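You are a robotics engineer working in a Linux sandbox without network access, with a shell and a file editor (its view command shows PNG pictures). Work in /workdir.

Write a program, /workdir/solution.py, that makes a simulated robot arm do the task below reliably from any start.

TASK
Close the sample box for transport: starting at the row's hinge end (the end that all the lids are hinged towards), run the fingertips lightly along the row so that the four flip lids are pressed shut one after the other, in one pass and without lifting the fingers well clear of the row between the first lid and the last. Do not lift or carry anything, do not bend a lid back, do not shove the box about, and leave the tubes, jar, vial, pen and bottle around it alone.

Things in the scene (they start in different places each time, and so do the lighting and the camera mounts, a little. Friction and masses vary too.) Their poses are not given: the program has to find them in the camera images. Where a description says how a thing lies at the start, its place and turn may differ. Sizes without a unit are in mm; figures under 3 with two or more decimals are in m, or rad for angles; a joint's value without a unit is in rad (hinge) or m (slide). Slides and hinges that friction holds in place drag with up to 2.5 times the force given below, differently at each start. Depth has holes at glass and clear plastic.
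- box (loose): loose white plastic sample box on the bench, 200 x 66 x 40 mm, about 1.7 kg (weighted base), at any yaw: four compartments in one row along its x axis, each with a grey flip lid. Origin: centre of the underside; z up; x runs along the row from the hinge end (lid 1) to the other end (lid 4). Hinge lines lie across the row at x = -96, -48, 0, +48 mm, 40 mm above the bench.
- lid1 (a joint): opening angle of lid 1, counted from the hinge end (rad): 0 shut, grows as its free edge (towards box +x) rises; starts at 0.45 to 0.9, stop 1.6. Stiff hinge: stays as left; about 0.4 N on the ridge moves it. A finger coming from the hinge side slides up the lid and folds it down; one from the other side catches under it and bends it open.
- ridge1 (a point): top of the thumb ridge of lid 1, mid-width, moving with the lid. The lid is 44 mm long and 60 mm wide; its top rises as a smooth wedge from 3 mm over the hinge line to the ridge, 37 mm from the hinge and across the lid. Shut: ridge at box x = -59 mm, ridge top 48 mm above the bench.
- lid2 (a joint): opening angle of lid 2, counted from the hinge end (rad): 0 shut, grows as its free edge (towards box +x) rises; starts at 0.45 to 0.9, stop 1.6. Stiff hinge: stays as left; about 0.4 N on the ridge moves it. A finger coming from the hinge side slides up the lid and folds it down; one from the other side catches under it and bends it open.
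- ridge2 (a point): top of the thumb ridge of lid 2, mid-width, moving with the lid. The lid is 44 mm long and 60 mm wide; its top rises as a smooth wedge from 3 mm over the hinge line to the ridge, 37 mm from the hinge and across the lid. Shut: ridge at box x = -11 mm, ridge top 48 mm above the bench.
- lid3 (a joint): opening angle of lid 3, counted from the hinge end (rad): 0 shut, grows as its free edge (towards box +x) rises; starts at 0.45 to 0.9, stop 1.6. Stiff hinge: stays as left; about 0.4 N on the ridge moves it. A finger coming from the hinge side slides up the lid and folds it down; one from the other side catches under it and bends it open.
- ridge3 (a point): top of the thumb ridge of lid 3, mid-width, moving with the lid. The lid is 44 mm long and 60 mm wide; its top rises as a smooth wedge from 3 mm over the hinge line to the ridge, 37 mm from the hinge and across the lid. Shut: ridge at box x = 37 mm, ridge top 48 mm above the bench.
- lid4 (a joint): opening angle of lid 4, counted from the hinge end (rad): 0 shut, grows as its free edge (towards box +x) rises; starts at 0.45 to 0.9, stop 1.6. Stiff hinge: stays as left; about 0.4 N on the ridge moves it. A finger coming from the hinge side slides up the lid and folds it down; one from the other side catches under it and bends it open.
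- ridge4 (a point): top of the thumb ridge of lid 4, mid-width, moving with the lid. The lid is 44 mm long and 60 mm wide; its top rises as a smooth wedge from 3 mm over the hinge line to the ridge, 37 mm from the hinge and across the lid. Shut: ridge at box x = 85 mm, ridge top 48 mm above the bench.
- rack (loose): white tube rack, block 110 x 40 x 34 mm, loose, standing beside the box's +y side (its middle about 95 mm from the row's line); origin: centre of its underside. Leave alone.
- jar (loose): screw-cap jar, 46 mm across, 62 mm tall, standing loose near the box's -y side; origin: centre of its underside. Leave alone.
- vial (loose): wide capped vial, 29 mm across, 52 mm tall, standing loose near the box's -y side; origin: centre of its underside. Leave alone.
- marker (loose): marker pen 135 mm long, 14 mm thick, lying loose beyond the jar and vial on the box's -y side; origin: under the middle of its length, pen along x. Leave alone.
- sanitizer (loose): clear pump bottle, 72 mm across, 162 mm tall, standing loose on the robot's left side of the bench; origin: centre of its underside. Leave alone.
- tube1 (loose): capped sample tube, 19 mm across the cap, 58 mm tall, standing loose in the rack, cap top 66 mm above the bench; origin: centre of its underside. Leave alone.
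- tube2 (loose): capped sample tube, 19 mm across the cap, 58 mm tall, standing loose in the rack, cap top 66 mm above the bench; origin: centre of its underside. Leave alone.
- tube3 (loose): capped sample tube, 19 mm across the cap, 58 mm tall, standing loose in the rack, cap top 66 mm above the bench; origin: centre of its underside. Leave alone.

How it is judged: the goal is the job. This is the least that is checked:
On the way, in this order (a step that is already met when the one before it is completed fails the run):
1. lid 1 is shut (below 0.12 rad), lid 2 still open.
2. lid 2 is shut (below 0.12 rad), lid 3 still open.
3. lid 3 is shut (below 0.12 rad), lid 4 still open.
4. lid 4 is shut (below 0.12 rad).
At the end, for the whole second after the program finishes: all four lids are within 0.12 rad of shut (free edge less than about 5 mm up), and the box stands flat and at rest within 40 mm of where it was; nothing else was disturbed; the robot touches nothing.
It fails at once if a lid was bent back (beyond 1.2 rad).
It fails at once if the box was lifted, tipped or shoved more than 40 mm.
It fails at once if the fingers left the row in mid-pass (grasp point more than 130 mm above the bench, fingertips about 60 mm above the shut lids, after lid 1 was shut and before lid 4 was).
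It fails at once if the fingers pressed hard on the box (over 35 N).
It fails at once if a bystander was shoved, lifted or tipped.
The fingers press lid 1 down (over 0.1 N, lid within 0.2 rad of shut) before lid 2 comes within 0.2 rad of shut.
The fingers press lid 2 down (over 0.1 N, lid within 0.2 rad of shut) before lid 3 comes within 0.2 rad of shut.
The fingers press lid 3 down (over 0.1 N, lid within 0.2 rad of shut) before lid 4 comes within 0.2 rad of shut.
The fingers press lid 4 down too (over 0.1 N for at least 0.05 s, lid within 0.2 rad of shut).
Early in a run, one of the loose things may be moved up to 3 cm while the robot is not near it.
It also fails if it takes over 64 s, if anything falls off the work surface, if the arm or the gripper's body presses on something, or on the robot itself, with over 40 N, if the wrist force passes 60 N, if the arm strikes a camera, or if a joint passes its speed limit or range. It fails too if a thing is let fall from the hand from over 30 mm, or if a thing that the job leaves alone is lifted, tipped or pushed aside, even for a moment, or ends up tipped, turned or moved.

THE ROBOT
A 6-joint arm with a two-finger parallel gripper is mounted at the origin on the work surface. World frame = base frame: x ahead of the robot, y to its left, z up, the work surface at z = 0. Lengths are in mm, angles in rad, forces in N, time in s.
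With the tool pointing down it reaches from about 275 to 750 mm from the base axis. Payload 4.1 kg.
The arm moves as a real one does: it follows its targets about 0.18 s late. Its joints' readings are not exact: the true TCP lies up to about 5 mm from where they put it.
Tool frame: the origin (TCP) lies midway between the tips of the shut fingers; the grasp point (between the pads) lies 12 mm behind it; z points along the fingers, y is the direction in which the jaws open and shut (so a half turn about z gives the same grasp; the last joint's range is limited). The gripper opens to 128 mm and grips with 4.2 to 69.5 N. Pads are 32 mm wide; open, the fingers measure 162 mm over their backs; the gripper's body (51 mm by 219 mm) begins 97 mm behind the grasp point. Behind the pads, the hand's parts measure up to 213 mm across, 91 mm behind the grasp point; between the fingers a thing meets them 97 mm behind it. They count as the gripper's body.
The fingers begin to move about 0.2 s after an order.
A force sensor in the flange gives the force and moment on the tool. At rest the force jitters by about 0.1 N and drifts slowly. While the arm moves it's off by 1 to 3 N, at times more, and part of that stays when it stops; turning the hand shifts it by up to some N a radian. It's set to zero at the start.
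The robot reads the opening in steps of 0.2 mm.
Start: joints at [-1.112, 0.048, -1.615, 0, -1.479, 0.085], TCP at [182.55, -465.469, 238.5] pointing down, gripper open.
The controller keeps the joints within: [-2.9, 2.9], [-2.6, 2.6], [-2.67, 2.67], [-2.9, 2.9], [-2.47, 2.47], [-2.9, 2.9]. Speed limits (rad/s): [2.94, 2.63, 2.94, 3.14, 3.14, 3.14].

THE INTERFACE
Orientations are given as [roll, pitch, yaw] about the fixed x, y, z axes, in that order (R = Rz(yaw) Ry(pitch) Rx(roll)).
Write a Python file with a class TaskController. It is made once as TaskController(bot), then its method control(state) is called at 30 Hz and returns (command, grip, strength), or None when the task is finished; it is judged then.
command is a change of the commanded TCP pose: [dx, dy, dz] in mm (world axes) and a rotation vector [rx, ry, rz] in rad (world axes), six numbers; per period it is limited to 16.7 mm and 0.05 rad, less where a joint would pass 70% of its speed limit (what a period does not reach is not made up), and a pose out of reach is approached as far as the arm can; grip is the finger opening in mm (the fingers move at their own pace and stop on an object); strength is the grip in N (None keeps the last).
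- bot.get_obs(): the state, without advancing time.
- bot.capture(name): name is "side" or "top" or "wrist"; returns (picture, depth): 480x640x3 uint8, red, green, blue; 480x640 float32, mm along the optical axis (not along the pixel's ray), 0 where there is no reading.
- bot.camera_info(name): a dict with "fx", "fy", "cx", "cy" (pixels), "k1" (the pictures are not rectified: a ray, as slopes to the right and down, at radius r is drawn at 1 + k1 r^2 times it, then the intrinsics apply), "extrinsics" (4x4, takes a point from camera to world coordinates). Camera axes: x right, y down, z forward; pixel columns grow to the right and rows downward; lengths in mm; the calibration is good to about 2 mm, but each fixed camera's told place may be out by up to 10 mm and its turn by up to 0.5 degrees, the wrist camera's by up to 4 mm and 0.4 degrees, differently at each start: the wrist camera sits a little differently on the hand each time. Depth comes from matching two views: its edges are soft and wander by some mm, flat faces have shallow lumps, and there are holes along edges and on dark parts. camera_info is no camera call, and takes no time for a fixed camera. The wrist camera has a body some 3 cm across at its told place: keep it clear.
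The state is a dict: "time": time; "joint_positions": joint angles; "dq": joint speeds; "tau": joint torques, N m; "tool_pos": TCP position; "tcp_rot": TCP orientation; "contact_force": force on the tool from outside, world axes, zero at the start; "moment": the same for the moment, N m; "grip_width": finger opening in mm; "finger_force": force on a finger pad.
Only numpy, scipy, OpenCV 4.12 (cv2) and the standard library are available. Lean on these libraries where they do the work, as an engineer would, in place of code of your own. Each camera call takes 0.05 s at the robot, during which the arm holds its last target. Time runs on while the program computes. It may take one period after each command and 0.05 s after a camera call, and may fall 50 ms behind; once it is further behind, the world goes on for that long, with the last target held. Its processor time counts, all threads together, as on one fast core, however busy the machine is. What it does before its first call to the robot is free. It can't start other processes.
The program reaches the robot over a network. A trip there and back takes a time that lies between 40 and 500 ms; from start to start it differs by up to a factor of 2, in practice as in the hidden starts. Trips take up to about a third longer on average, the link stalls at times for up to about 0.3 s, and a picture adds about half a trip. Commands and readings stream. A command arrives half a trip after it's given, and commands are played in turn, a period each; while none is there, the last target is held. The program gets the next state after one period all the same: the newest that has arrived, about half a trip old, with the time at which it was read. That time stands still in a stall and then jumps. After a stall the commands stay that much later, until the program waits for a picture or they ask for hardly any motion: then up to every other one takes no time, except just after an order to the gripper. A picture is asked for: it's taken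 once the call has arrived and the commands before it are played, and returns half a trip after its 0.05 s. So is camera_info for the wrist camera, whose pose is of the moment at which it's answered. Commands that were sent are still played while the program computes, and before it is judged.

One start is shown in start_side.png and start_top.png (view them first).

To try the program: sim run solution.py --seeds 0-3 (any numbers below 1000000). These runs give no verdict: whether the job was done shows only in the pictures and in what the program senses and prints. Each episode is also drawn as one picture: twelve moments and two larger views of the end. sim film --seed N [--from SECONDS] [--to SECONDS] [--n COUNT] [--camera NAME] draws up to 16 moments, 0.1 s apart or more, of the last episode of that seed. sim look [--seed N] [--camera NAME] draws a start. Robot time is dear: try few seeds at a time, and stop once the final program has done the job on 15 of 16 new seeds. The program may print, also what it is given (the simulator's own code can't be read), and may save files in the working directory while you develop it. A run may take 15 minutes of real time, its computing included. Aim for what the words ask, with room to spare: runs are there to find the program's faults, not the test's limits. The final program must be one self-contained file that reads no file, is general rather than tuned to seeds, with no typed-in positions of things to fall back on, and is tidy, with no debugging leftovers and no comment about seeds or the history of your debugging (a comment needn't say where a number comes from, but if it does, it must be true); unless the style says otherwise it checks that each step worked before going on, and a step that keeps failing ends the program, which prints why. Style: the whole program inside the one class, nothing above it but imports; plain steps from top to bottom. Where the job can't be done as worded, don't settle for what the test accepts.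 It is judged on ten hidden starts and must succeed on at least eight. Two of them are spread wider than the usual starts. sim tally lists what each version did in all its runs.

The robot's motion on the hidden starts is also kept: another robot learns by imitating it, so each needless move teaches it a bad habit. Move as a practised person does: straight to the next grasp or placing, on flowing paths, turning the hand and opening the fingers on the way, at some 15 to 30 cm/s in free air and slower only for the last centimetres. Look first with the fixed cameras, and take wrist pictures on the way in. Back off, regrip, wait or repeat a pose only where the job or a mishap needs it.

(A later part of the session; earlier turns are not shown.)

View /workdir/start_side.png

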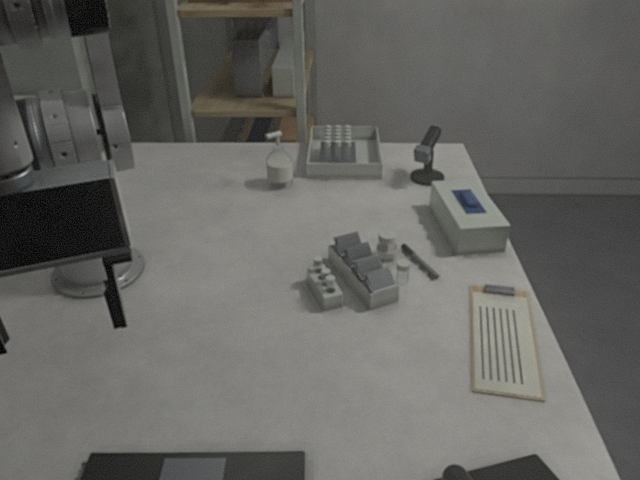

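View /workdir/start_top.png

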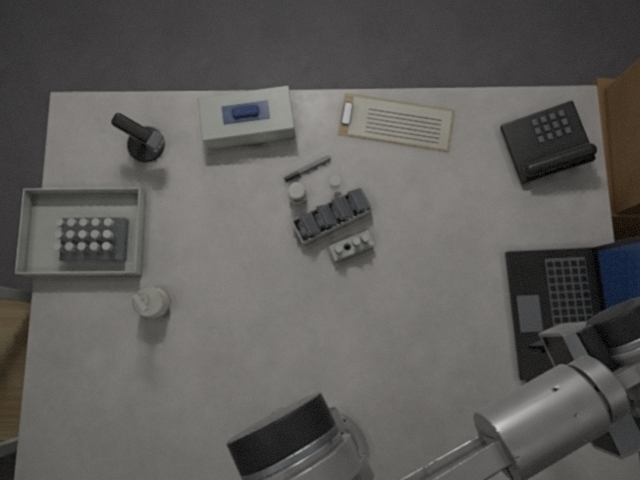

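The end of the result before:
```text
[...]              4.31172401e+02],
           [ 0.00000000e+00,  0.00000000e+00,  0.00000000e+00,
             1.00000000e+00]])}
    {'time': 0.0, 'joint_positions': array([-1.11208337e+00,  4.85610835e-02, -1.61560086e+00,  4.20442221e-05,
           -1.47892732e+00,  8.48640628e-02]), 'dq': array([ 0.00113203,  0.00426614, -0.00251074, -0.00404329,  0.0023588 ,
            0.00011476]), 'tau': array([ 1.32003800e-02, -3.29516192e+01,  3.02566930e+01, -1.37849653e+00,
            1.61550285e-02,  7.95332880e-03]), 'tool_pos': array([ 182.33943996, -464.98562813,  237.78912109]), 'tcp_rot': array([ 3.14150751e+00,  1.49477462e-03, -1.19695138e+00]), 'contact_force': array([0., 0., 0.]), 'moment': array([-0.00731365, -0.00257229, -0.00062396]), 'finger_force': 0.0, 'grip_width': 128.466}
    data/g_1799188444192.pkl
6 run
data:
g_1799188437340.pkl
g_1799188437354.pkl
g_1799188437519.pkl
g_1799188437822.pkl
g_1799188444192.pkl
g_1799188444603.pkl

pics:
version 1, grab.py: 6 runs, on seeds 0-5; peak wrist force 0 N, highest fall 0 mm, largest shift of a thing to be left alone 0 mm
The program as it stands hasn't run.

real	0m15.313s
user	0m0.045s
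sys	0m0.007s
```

```bash
cd /workdir; cat > viz.py <<'E'
import numpy as np, pickle, glob, cv2
def cloud(depth, info):
    v,u=np.mgrid[0:480,0:640]
    x=(u-info['cx'])/info['fx']; y=(v-info['cy'])/info['fy']
    a,b=x,y
    for _ in range(6):
        s=1+info['k1']*(a*a+b*b); a,b=x/s,y/s
    P=np.stack([a*depth,b*depth,depth],-1); T=info['extrinsics']
    return P@T[:3,:3].T+T[:3,3]
def hm(P,d,lo=-10,hi=90):
    im=cv2.applyColorMap(np.clip((P[...,2]-lo)/(hi-lo)*255,0,255).astype(np.uint8),cv2.COLORMAP_TURBO); im[d==0]=0; return im
if __name__=='__main__':
    rows=[]
    for f in sorted(glob.glob('data/g_*')):
        d=pickle.load(open(f,'rb')); r=[]
        for n,c in (('top',(330,220)),('side',(340,270))):
            (im,dp),info=d[n]; P=cloud(dp,info)
            for I in (im[...,::-1],hm(P,dp)):
                r.append(cv2.resize(I[c[1]-80:c[1]+80,c[0]-120:c[0]+120],None,fx=2,fy=2,interpolation=cv2.INTER_NEAREST))
        rows.append(np.hstack(r))
    cv2.imwrite('v.png',np.vstack(rows))
    (im,dp),info=d['wrist']; (i2,d2),inf2=d['top']
    cv2.imwrite('w.png',np.hstack([im[...,::-1],hm(cloud(dp,info),dp),hm(cloud(d2,inf2),d2)]))
E
python3 viz.py
```

View /workdir/v.png

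View /workdir/w.png

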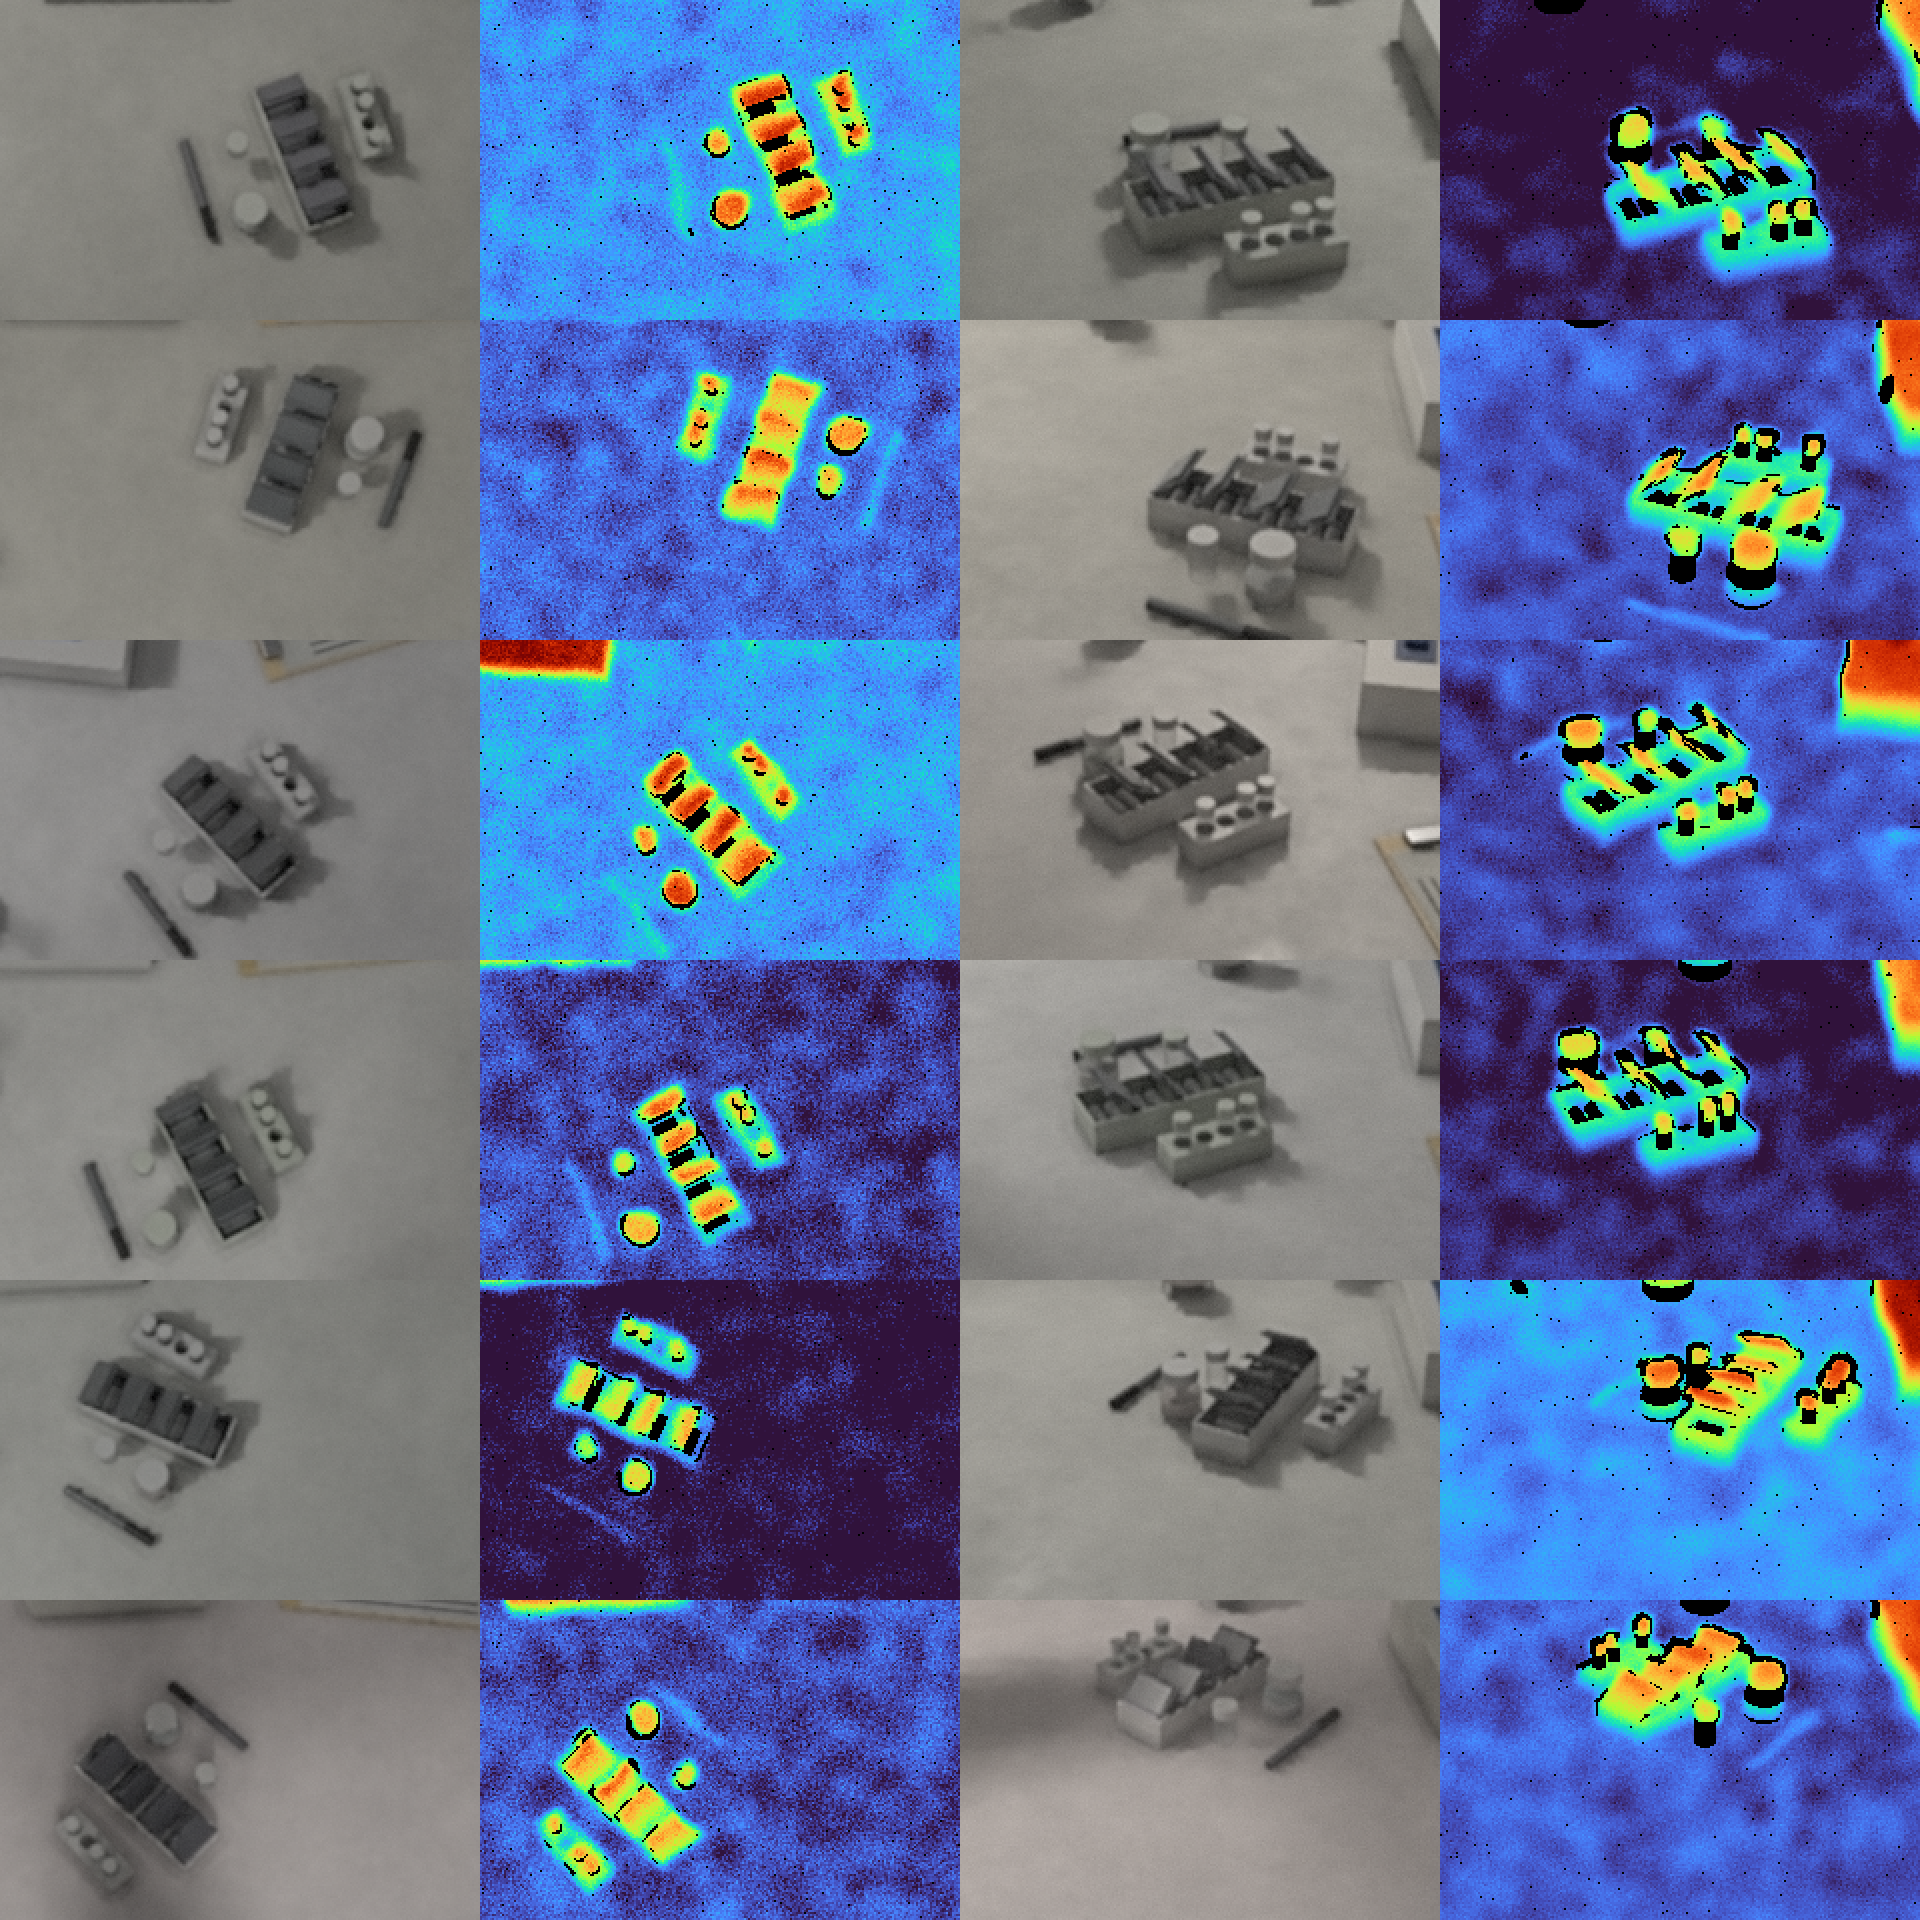

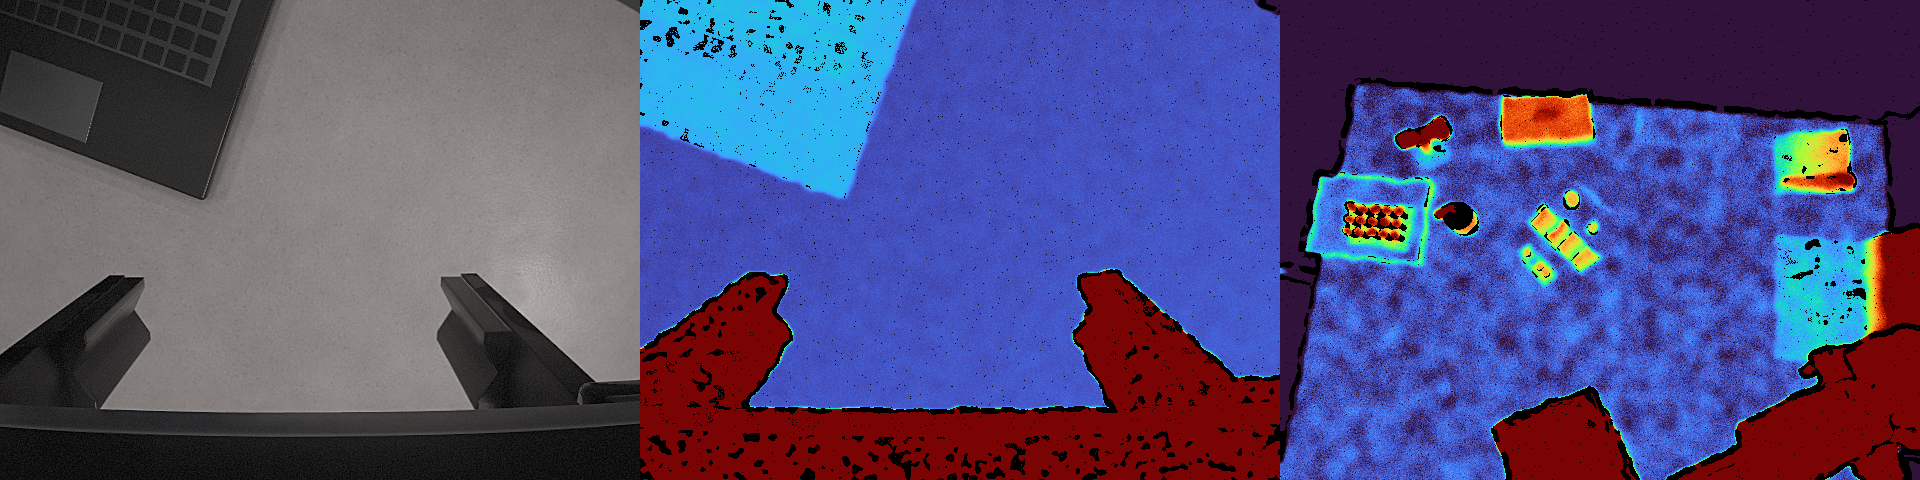

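```bash
cd /workdir; cat > solution.py <<'E'
import cv2
import numpy as np
from scipy.interpolate import BPoly
from scipy.ndimage import uniform_filter1d
from scipy.spatial.transform import Rotation


class TaskController:
    DT = 1 / 30
    BOX_HALF = np.array([100.0, 33.0])
    HINGES = (-96.0, -48.0, 0.0, 48.0)
    HINGE_Z = 40.0
    RIDGE_X = 37.0
    RIDGE_Z = 48.0
    VIEW_Z = 185.0

    def __init__(self, bot):
        self.bot = bot
        self.steps = self.run()

    def control(self, state):
        self.state = state
        return next(self.steps, None)

    def run(self):
        self.lens = self.bot.camera_info("wrist")
        self.mount = np.linalg.inv(self.tool_pose()) @ self.lens["extrinsics"]
        self.target = np.array(self.state["tool_pos"])
        self.yaw = self.state["tcp_rot"][2]
        scene, _ = self.look("top")
        box, score = self.find_box(scene, (400, 0), 600, 5.0, np.arange(0, np.pi, 0.06))
        box = self.orient_by_rack(scene, box)
        print('top', box, score)
        view = self.to_world(box, [-105, 0, self.VIEW_Z])
        neutral = np.arctan2(view[1], view[0])
        yaw = neutral + (box[2] - neutral) % np.pi - np.pi / 2
        mid = (self.target + view) / 2
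        mid[:2] *= max(1, 400 / np.hypot(*mid[:2]))
        yield from self.follow(self.curve(self.target, mid, view), 280, yaw)
        yield from self.hold(0.1)
        pts, bench = self.look("wrist")
        box, score = self.find_box(pts, box[:2], 170, 2.0, box[2] + np.arange(-0.24, 0.25, 0.015))
        print('wrist', box, score, bench @ [*box[:2], 1], self.lid_angles(pts, box), self.lid_angles(pts, box + [0, 0, np.pi]))
        z = self.RIDGE_Z + bench @ [*self.to_world(box, [-59, 0, 0])[:2], 1]
        self.zvis = z; self.box = box
        path = self.curve(self.target, *self.to_world(box, [[-125, 0, z + 40], [-135, 0, z + 9], [-59, 0, z + 7]]))
        left = np.linalg.norm(path - path[-1], axis=1)
        yield from self.follow(path, np.interp(left, [45, 100], [60, 200]))
        self.mark = [self.state['time']]
        fz = []
        while self.target[2] > z - 8:
            fz.append(self.state["contact_force"][2])
            if len(fz) > 15 and fz[-1] - np.median(fz[12:]) > 4:
                break
            yield self.command(self.target - [0, 0, 3 * self.DT])
        self.mark.append(self.state['time'])
        zt = self.state['tool_pos'][2]
        print('touch', zt, z, self.target[2])
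        yield from self.hold(0.6)
        while self.state["contact_force"][2] - np.median(fz[12:]) > 2 and self.target[2] < zt + 2:
            yield self.command(self.target + [0, 0, 1 * self.DT])
        yield from self.hold(0.4)
        self.look('wrist')
        z = self.target[2]
        self.mark.append(self.state['time'])
        path = np.vstack([self.curve(self.target, self.to_world(box, [88, 0, z])),
                          self.curve(*self.to_world(box, [[88, 0, z], [105, 0, z], [105, 0, z + 30], [95, 0, self.VIEW_Z]]))[1:]])
        yield from self.follow(path, np.interp(path[:, 2] - z, [2, 30], [50, 220]))
        yield from self.hold(0.1)
        pts, bench = self.look("wrist")
        box, score = self.find_box(pts, box[:2], 170, 2.0, box[2] + np.arange(-0.24, 0.25, 0.015))
        print('end', box, score, self.lid_angles(pts, box))

    def tool_pose(self):
        state = self.bot.get_obs()
        pose = np.eye(4)
        pose[:3, :3] = Rotation.from_euler("xyz", state["tcp_rot"]).as_matrix()
        pose[:3, 3] = state["tool_pos"]
        return pose

    def look(self, camera):
        _, depth = self.bot.capture(camera)
        if camera == "wrist":
            lens, pose = self.lens, self.tool_pose() @ self.mount
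        else:
            lens = self.bot.camera_info(camera)
            pose = lens["extrinsics"]
        return self.cloud(depth, lens, pose, 2 if camera == "wrist" else 1)

    def cloud(self, depth, lens, pose, stride):
        rows, cols = stride * np.array(np.nonzero(depth[::stride, ::stride]))
        drawn = np.array([(cols - lens["cx"]) / lens["fx"], (rows - lens["cy"]) / lens["fy"]])
        rays = drawn
        for _ in range(4):
            rays = drawn / (1 + lens["k1"] * (rays ** 2).sum(0))
        points = (pose[:3, :3] @ (np.vstack([rays, np.ones(len(rows))]) * depth[rows, cols])).T + pose[:3, 3]
        sample = points[::11]
        design = np.c_[sample[:, :2], np.ones(len(sample))]
        bench = np.zeros(3)
        for band in (30, 12, 6, 4):
            flat = np.abs(sample[:, 2] - design @ bench) < band
            bench = np.linalg.lstsq(design[flat], sample[flat, 2], rcond=None)[0]
        points[:, 2] -= points[:, :2] @ bench[:2] + bench[2]
        return points, bench

    def find_box(self, points, centre, reach, cell, yaws):
        n = int(2 * reach / cell)
        corner = np.asarray(centre) - reach
        ij = np.floor((points[:, :2] - corner) / cell).astype(int)
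        keep = ((ij >= 0) & (ij < n)).all(1) & (np.abs(points[:, 2]) < 100)
        index, height = ij[keep] @ [n, 1], points[keep, 2]
        votes = np.bincount(index, np.clip((height - 24) / 8, -1, 1), n * n)
        raised = (votes / np.maximum(np.bincount(index, minlength=n * n), 1)).reshape(n, n).astype(np.float32)
        k = int(124 / cell)
        grid = np.moveaxis(np.mgrid[-k:k + 1, -k:k + 1, :1], 0, -1)[:, :, 0] * cell
        best, best_score = None, -np.inf
        for yaw in yaws:
            outside = (np.abs(self.to_box([0, 0, yaw], grid)[..., :2]) - self.BOX_HALF).max(-1)
            body = np.clip(0.5 - outside / cell, 0, 1)
            rim = np.clip(0.5 - (outside - 12) / cell, 0, 1) - body
            match = cv2.filter2D(raised, -1, (body / body.sum() - rim / rim.sum()) / 2, borderType=cv2.BORDER_CONSTANT)
            _, score, _, (j, i) = cv2.minMaxLoc(match)
            if score > best_score:
                best, best_score = np.r_[corner + cell * np.array([i + 0.5, j + 0.5]), yaw], score
        return best, best_score

    def orient_by_rack(self, points, box):
        x, y, z = self.to_box(box, points[points[:, 2] > 22]).T
        beside = (np.abs(x) < 120) & (np.abs(y) > 50) & (np.abs(y) < 150) & (z < 80)
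        print('sides', (y[beside] > 0).sum(), (y[beside] < 0).sum())
        return box if np.sign(y[beside]).sum() > 0 else box + [0, 0, np.pi]

    def lid_angles(self, points, box):
        local = self.to_box(box, points)
        row = local[(np.abs(local[:, 1]) < 22) & (local[:, 2] > 30) & (local[:, 2] < 95)]
        trials = np.arange(-0.1, 1.3, 0.01)[:, None]
        angles, fits = [], []
        for hinge in self.HINGES:
            x, z = row[:, 0] - hinge, row[:, 2] - self.HINGE_Z
            near = (x > 0) & (x < 40) & (np.hypot(x, z) > 10) & (np.hypot(x, z) < 36)
            along = x[near] * np.cos(trials) + z[near] * np.sin(trials)
            above = z[near] * np.cos(trials) - x[near] * np.sin(trials)
            fit = np.exp(-((above - 3 - 5 * along / self.RIDGE_X) / 3) ** 2).sum(1) / max(near.sum(), 1)
            angles.append(trials[fit.argmax(), 0])
            fits.append(fit.max())
        return np.round(angles, 2), np.round(fits, 2)

    @staticmethod
    def to_world(box, local):
        return np.asarray(local) @ Rotation.from_euler("z", box[2]).as_matrix().T + [box[0], box[1], 0]

    @staticmethod
    def to_box(box, points):
        return (points - np.array([box[0], box[1], 0])) @ Rotation.from_euler("z", box[2]).as_matrix()

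    @staticmethod
    def curve(*controls):
        return BPoly(np.array(controls)[:, None], [0, 1])(np.linspace(0, 1, 200))

    def follow(self, path, speed, yaw=None):
        arc = np.r_[0, np.cumsum(np.linalg.norm(np.diff(path, axis=0), axis=1))]
        speed = np.minimum(speed, np.sqrt(2 * 700 * np.minimum(arc, arc[-1] - arc)))
        times = np.r_[0, np.cumsum(2 * np.diff(arc) / (speed[1:] + speed[:-1]))]
        ticks = np.arange(-2, times[-1] / self.DT + 3) * self.DT
        yaws = [self.yaw, self.yaw if yaw is None else yaw]
        for s in uniform_filter1d(np.interp(ticks, times, arc), 5, mode="nearest"):
            yield self.command(np.array([np.interp(s, arc, axis) for axis in path.T]), np.interp(s, [0, arc[-1]], yaws))

    def hold(self, seconds):
        for _ in range(round(seconds / self.DT)):
            yield self.command(self.target)

    def command(self, position, yaw=None):
        yaw = self.yaw if yaw is None else yaw
        change = np.r_[position - self.target, 0, 0, yaw - self.yaw]
        self.target, self.yaw = position, yaw
        return change, 0.0, 30.0
E
cat > tail.txt <<'E'

import pickle, time as _t
_Base = TaskController
class _Bot:
    def __init__(s, b): s.b=b; s.pics=[]
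    def get_obs(s): return s.b.get_obs()
    def camera_info(s,n): return s.b.camera_info(n)
    def capture(s,n):
        r=s.b.capture(n); s.pics.append((n,r,s.b.get_obs())); return r
class TaskController(_Base):
    def __init__(s,bot):
        s.log=[]; super().__init__(_Bot(bot))
    def control(s,st):
        r=super().control(st)
        s.log.append(np.r_[st['time'],st['tool_pos'],s.target,st['contact_force'],st['joint_positions'],st['grip_width']])
        if r is None:
            top=s.bot.camera_info('top')
            f='data/r_%d.pkl'%(top['extrinsics'][0,3]*1000); print(f)
            pickle.dump(dict(log=np.array(s.log),pics=s.bot.pics,top=top,**{k:getattr(s,k,None) for k in ('lens','mount','mark','box','zvis')}),open(f,'wb'))
        return r
E
cat > t1.py <<'E'
import pickle,glob,time,numpy as np
from solution import *
c=TaskController(None)
for f in sorted(glob.glob('data/g_*')):
    (im,dp),info=pickle.load(open(f,'rb'))['top']
    t=time.process_time();p,b=c.cloud(dp,info,info['extrinsics'],1);t1=time.process_time()
    box,s=c.find_box(p,(400,0),600,5.,np.arange(0,np.pi,.06));t2=time.process_time()
    print(c.orient_by_rack(p,box),s,b,t1-t,t2-t1)
E
python3 t1.py; cat solution.py tail.txt > dbg.py
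```

```text
sides 358 534
[587.5        -82.5          3.56159265] 0.713414192199707 [-5.58562183e-04 -5.58254849e-03  1.10902113e+01] 0.07562830100000006 0.651563283
sides 434 623
[632.5        -92.5          5.90159265] 0.7988875508308411 [-4.06007510e-04  1.04704200e-03  2.98032511e+00] 0.06378832000000001 0.6117619759999997
sides 335 538
[567.5         -7.5          3.80159265] 0.717558741569519 [4.18083937e-03 1.04555096e-03 8.33004717e+00] 0.029501391000000154 0.6181648759999998
sides 351 548
[532.5         37.5          3.56159265] 0.6823429465293884 [-1.38333682e-03  7.54369676e-03 -2.47961540e+00] 0.031364563999999984 0.6076179810000002
sides 310 656
[637.5         87.5          4.22159265] 0.6873817443847656 [ 3.00804343e-04 -2.47366549e-04 -1.09464808e+01] 0.030864349999999874 0.616087786
sides 619 303
[527.5 112.5   0.9] 0.7904093861579895 [-0.00164969 -0.00043178 -0.35749359] 0.04337096800000051 0.627025272
```

```bash
cd /workdir; sed -i 's/(400, 0), 600, 5.0, np.arange(0, np.pi, 0.06)/(500, 0), 550, 7.0, np.arange(0, np.pi, 0.1)/' solution.py; sed -i 's/(400,0),600,5.,np.arange(0,np.pi,.06)/(500,0),550,7.,np.arange(0,np.pi,.1)/' t1.py; python3 t1.py; cat solution.py tail.txt > dbg.py; sim run dbg.py --seeds 0-1; ls pics
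```

```text
sides 358 534
[583.5        -84.5          3.54159265] 0.7145021557807922 [-5.58562183e-04 -5.58254849e-03  1.10902113e+01] 0.10172606099999992 0.3759886590000001
sides 434 623
[632.5        -98.5          5.94159265] 0.7662960290908813 [-4.06007510e-04  1.04704200e-03  2.98032511e+00] 0.0856282559999999 0.29002229300000026
sides 335 538
[569.5         -7.5          3.74159265] 0.7162327170372009 [4.18083937e-03 1.04555096e-03 8.33004717e+00] 0.11045853300000008 0.2888034180000001
sides 351 548
[541.5         41.5          3.54159265] 0.6380213499069214 [-1.38333682e-03  7.54369676e-03 -2.47961540e+00] 0.10675312300000028 0.313858706
sides 309 607
[632.5         83.5          4.24159265] 0.6998127698898315 [ 3.00804343e-04 -2.47366549e-04 -1.09464808e+01] 0.10497363100000001 0.3197124389999999
sides 619 303
[527.5 111.5   0.9] 0.7656571865081787 [-0.00164969 -0.00043178 -0.35749359] 0.12495041900000015 0.336730089
seed 0: ran (20.9 s, 0.26 s of it while the program computed)
  peaks (forces smoothed over 0.04 s; joint_speed as a share of its limit): {'wrist_N': 13.35, 'joint_speed': 0.22}
  printed:
    sides 346 629
    top [639.5        -98.5          5.84159265] 0.7474389672279358
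    wrist [618.5        -97.5          5.91659265] 0.5392725467681885 2.154919267803333 (array([0.56, 0.71, 0.47, 0.4 ]), array([0.9 , 0.9 , 0.86, 0.89])) (array([0.78, 0.81, 0.79, 0.83]), array([0.23, 0.27, 0.64, 0.36]))
    touch 46.97995780177901 50.483672119223094 44.78367211922291
    end [ 617.5        -100.5           5.91659265] 0.6664977669715881 (array([-0.01, -0.  , -0.02, -0.03]), array([0.95, 0.95, 0.94, 0.94]))
    data/r_260055.pkl
seed 1: ran (21.03 s, 0.32 s of it while the program computed)
  peaks (forces smoothed over 0.04 s; joint_speed as a share of its limit): {'wrist_N': 8.28, 'joint_speed': 0.22}
  printed:
    sides 334 479
    top [534.5         41.5          3.64159265] 0.6635160446166992
    wrist [531.5         18.5          3.58159265] 0.5840781927108765 4.205573191188096 (array([0.86, 0.85, 0.87, 0.69]), array([0.94, 0.94, 0.94, 0.92])) (array([0.74, 0.68, 0.67, 0.71]), array([0.83, 0.7 , 0.43, 0.45]))
    touch 48.424485120029814 52.149738180632426 45.94973818063224
    end [526.5         19.5          3.58159265] 0.6682577133178711 (array([-0.02, -0.  ,  0.01,  0.01]), array([0.95, 0.95, 0.95, 0.93]))
    data/r_237602.pkl
seed 0 drawn, picture: /workdir/pics/film_8_0.png
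seed 1 drawn, picture: /workdir/pics/film_8_1.png
2 run
film_8_0.png
film_8_1.png
```

```bash
cd /workdir; cat > plot.py <<'E'
import pickle,sys,numpy as np,cv2
from solution import *
from viz import cloud,hm
C=TaskController
def panel(t,ys,lo,hi,step,name,W=950,H=260):
    im=np.full((H,W,3),255,np.uint8)
    X=lambda a:((a-t[0])/(t[-1]-t[0])*(W-1)); Y=lambda a:((hi-a)/(hi-lo)*(H-1))
    for g in np.arange(lo,hi,step):
        cv2.line(im,(0,int(Y(g))),(W,int(Y(g))),(220,)*3); cv2.putText(im,'%g'%g,(0,int(Y(g))),0,.4,(0,0,0))
    for g in range(int(t[0])+1,int(t[-1])+1):
        cv2.line(im,(int(X(g)),0),(int(X(g)),H),(220,)*3); cv2.putText(im,str(g),(int(X(g)),H-3),0,.4,(0,0,0))
    for y,c in zip(ys,[(0,0,255),(0,150,0),(255,0,0),(0,0,0)]):
        cv2.polylines(im,[np.c_[X(t),np.clip(Y(y),-9,H+9)].astype(np.int32)],False,c,1,cv2.LINE_AA)
    cv2.putText(im,name,(60,14),0,.5,(0,0,0)); return im
rows=[];pics=[]
for f in sys.argv[1:]:
    d=pickle.load(open(f,'rb')); L=d['log']; t=L[:,0]; b=d['box']
    p=C.to_box(b,L[:,1:4]); F=C.to_box([0,0,b[2]],L[:,7:10])
    rows.append(np.hstack([panel(t,F.T,-8,16,2,f+' F box xyz=rgb'),panel(t,[L[:,3]-d['zvis'],L[:,6]-d['zvis'],p[:,0]/10],-10,12,2,'z meas r, cmd g, x/10 b')]))
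    r=[]
    for n,(im,dp),st in d['pics'][1:]:
        r.append(im[...,::-1])
        if len(r)==1:
            T=np.eye(4);T[:3,:3]=Rotation.from_euler('xyz',st['tcp_rot']).as_matrix();T[:3,3]=st['tool_pos']
            r.append(hm(cloud(dp,dict(d['lens'],extrinsics=T@d['mount'])),dp))
    pics.append(np.hstack((r+[r[0]*0]*4)[:4]))
cv2.imwrite('v.png',np.vstack(rows)); cv2.imwrite('w.png',np.vstack(pics))
E
python3 plot.py data/r_260055.pkl data/r_237602.pkl
```

View /workdir/v.png

View /workdir/w.png

View /workdir/pics/film_8_0.png

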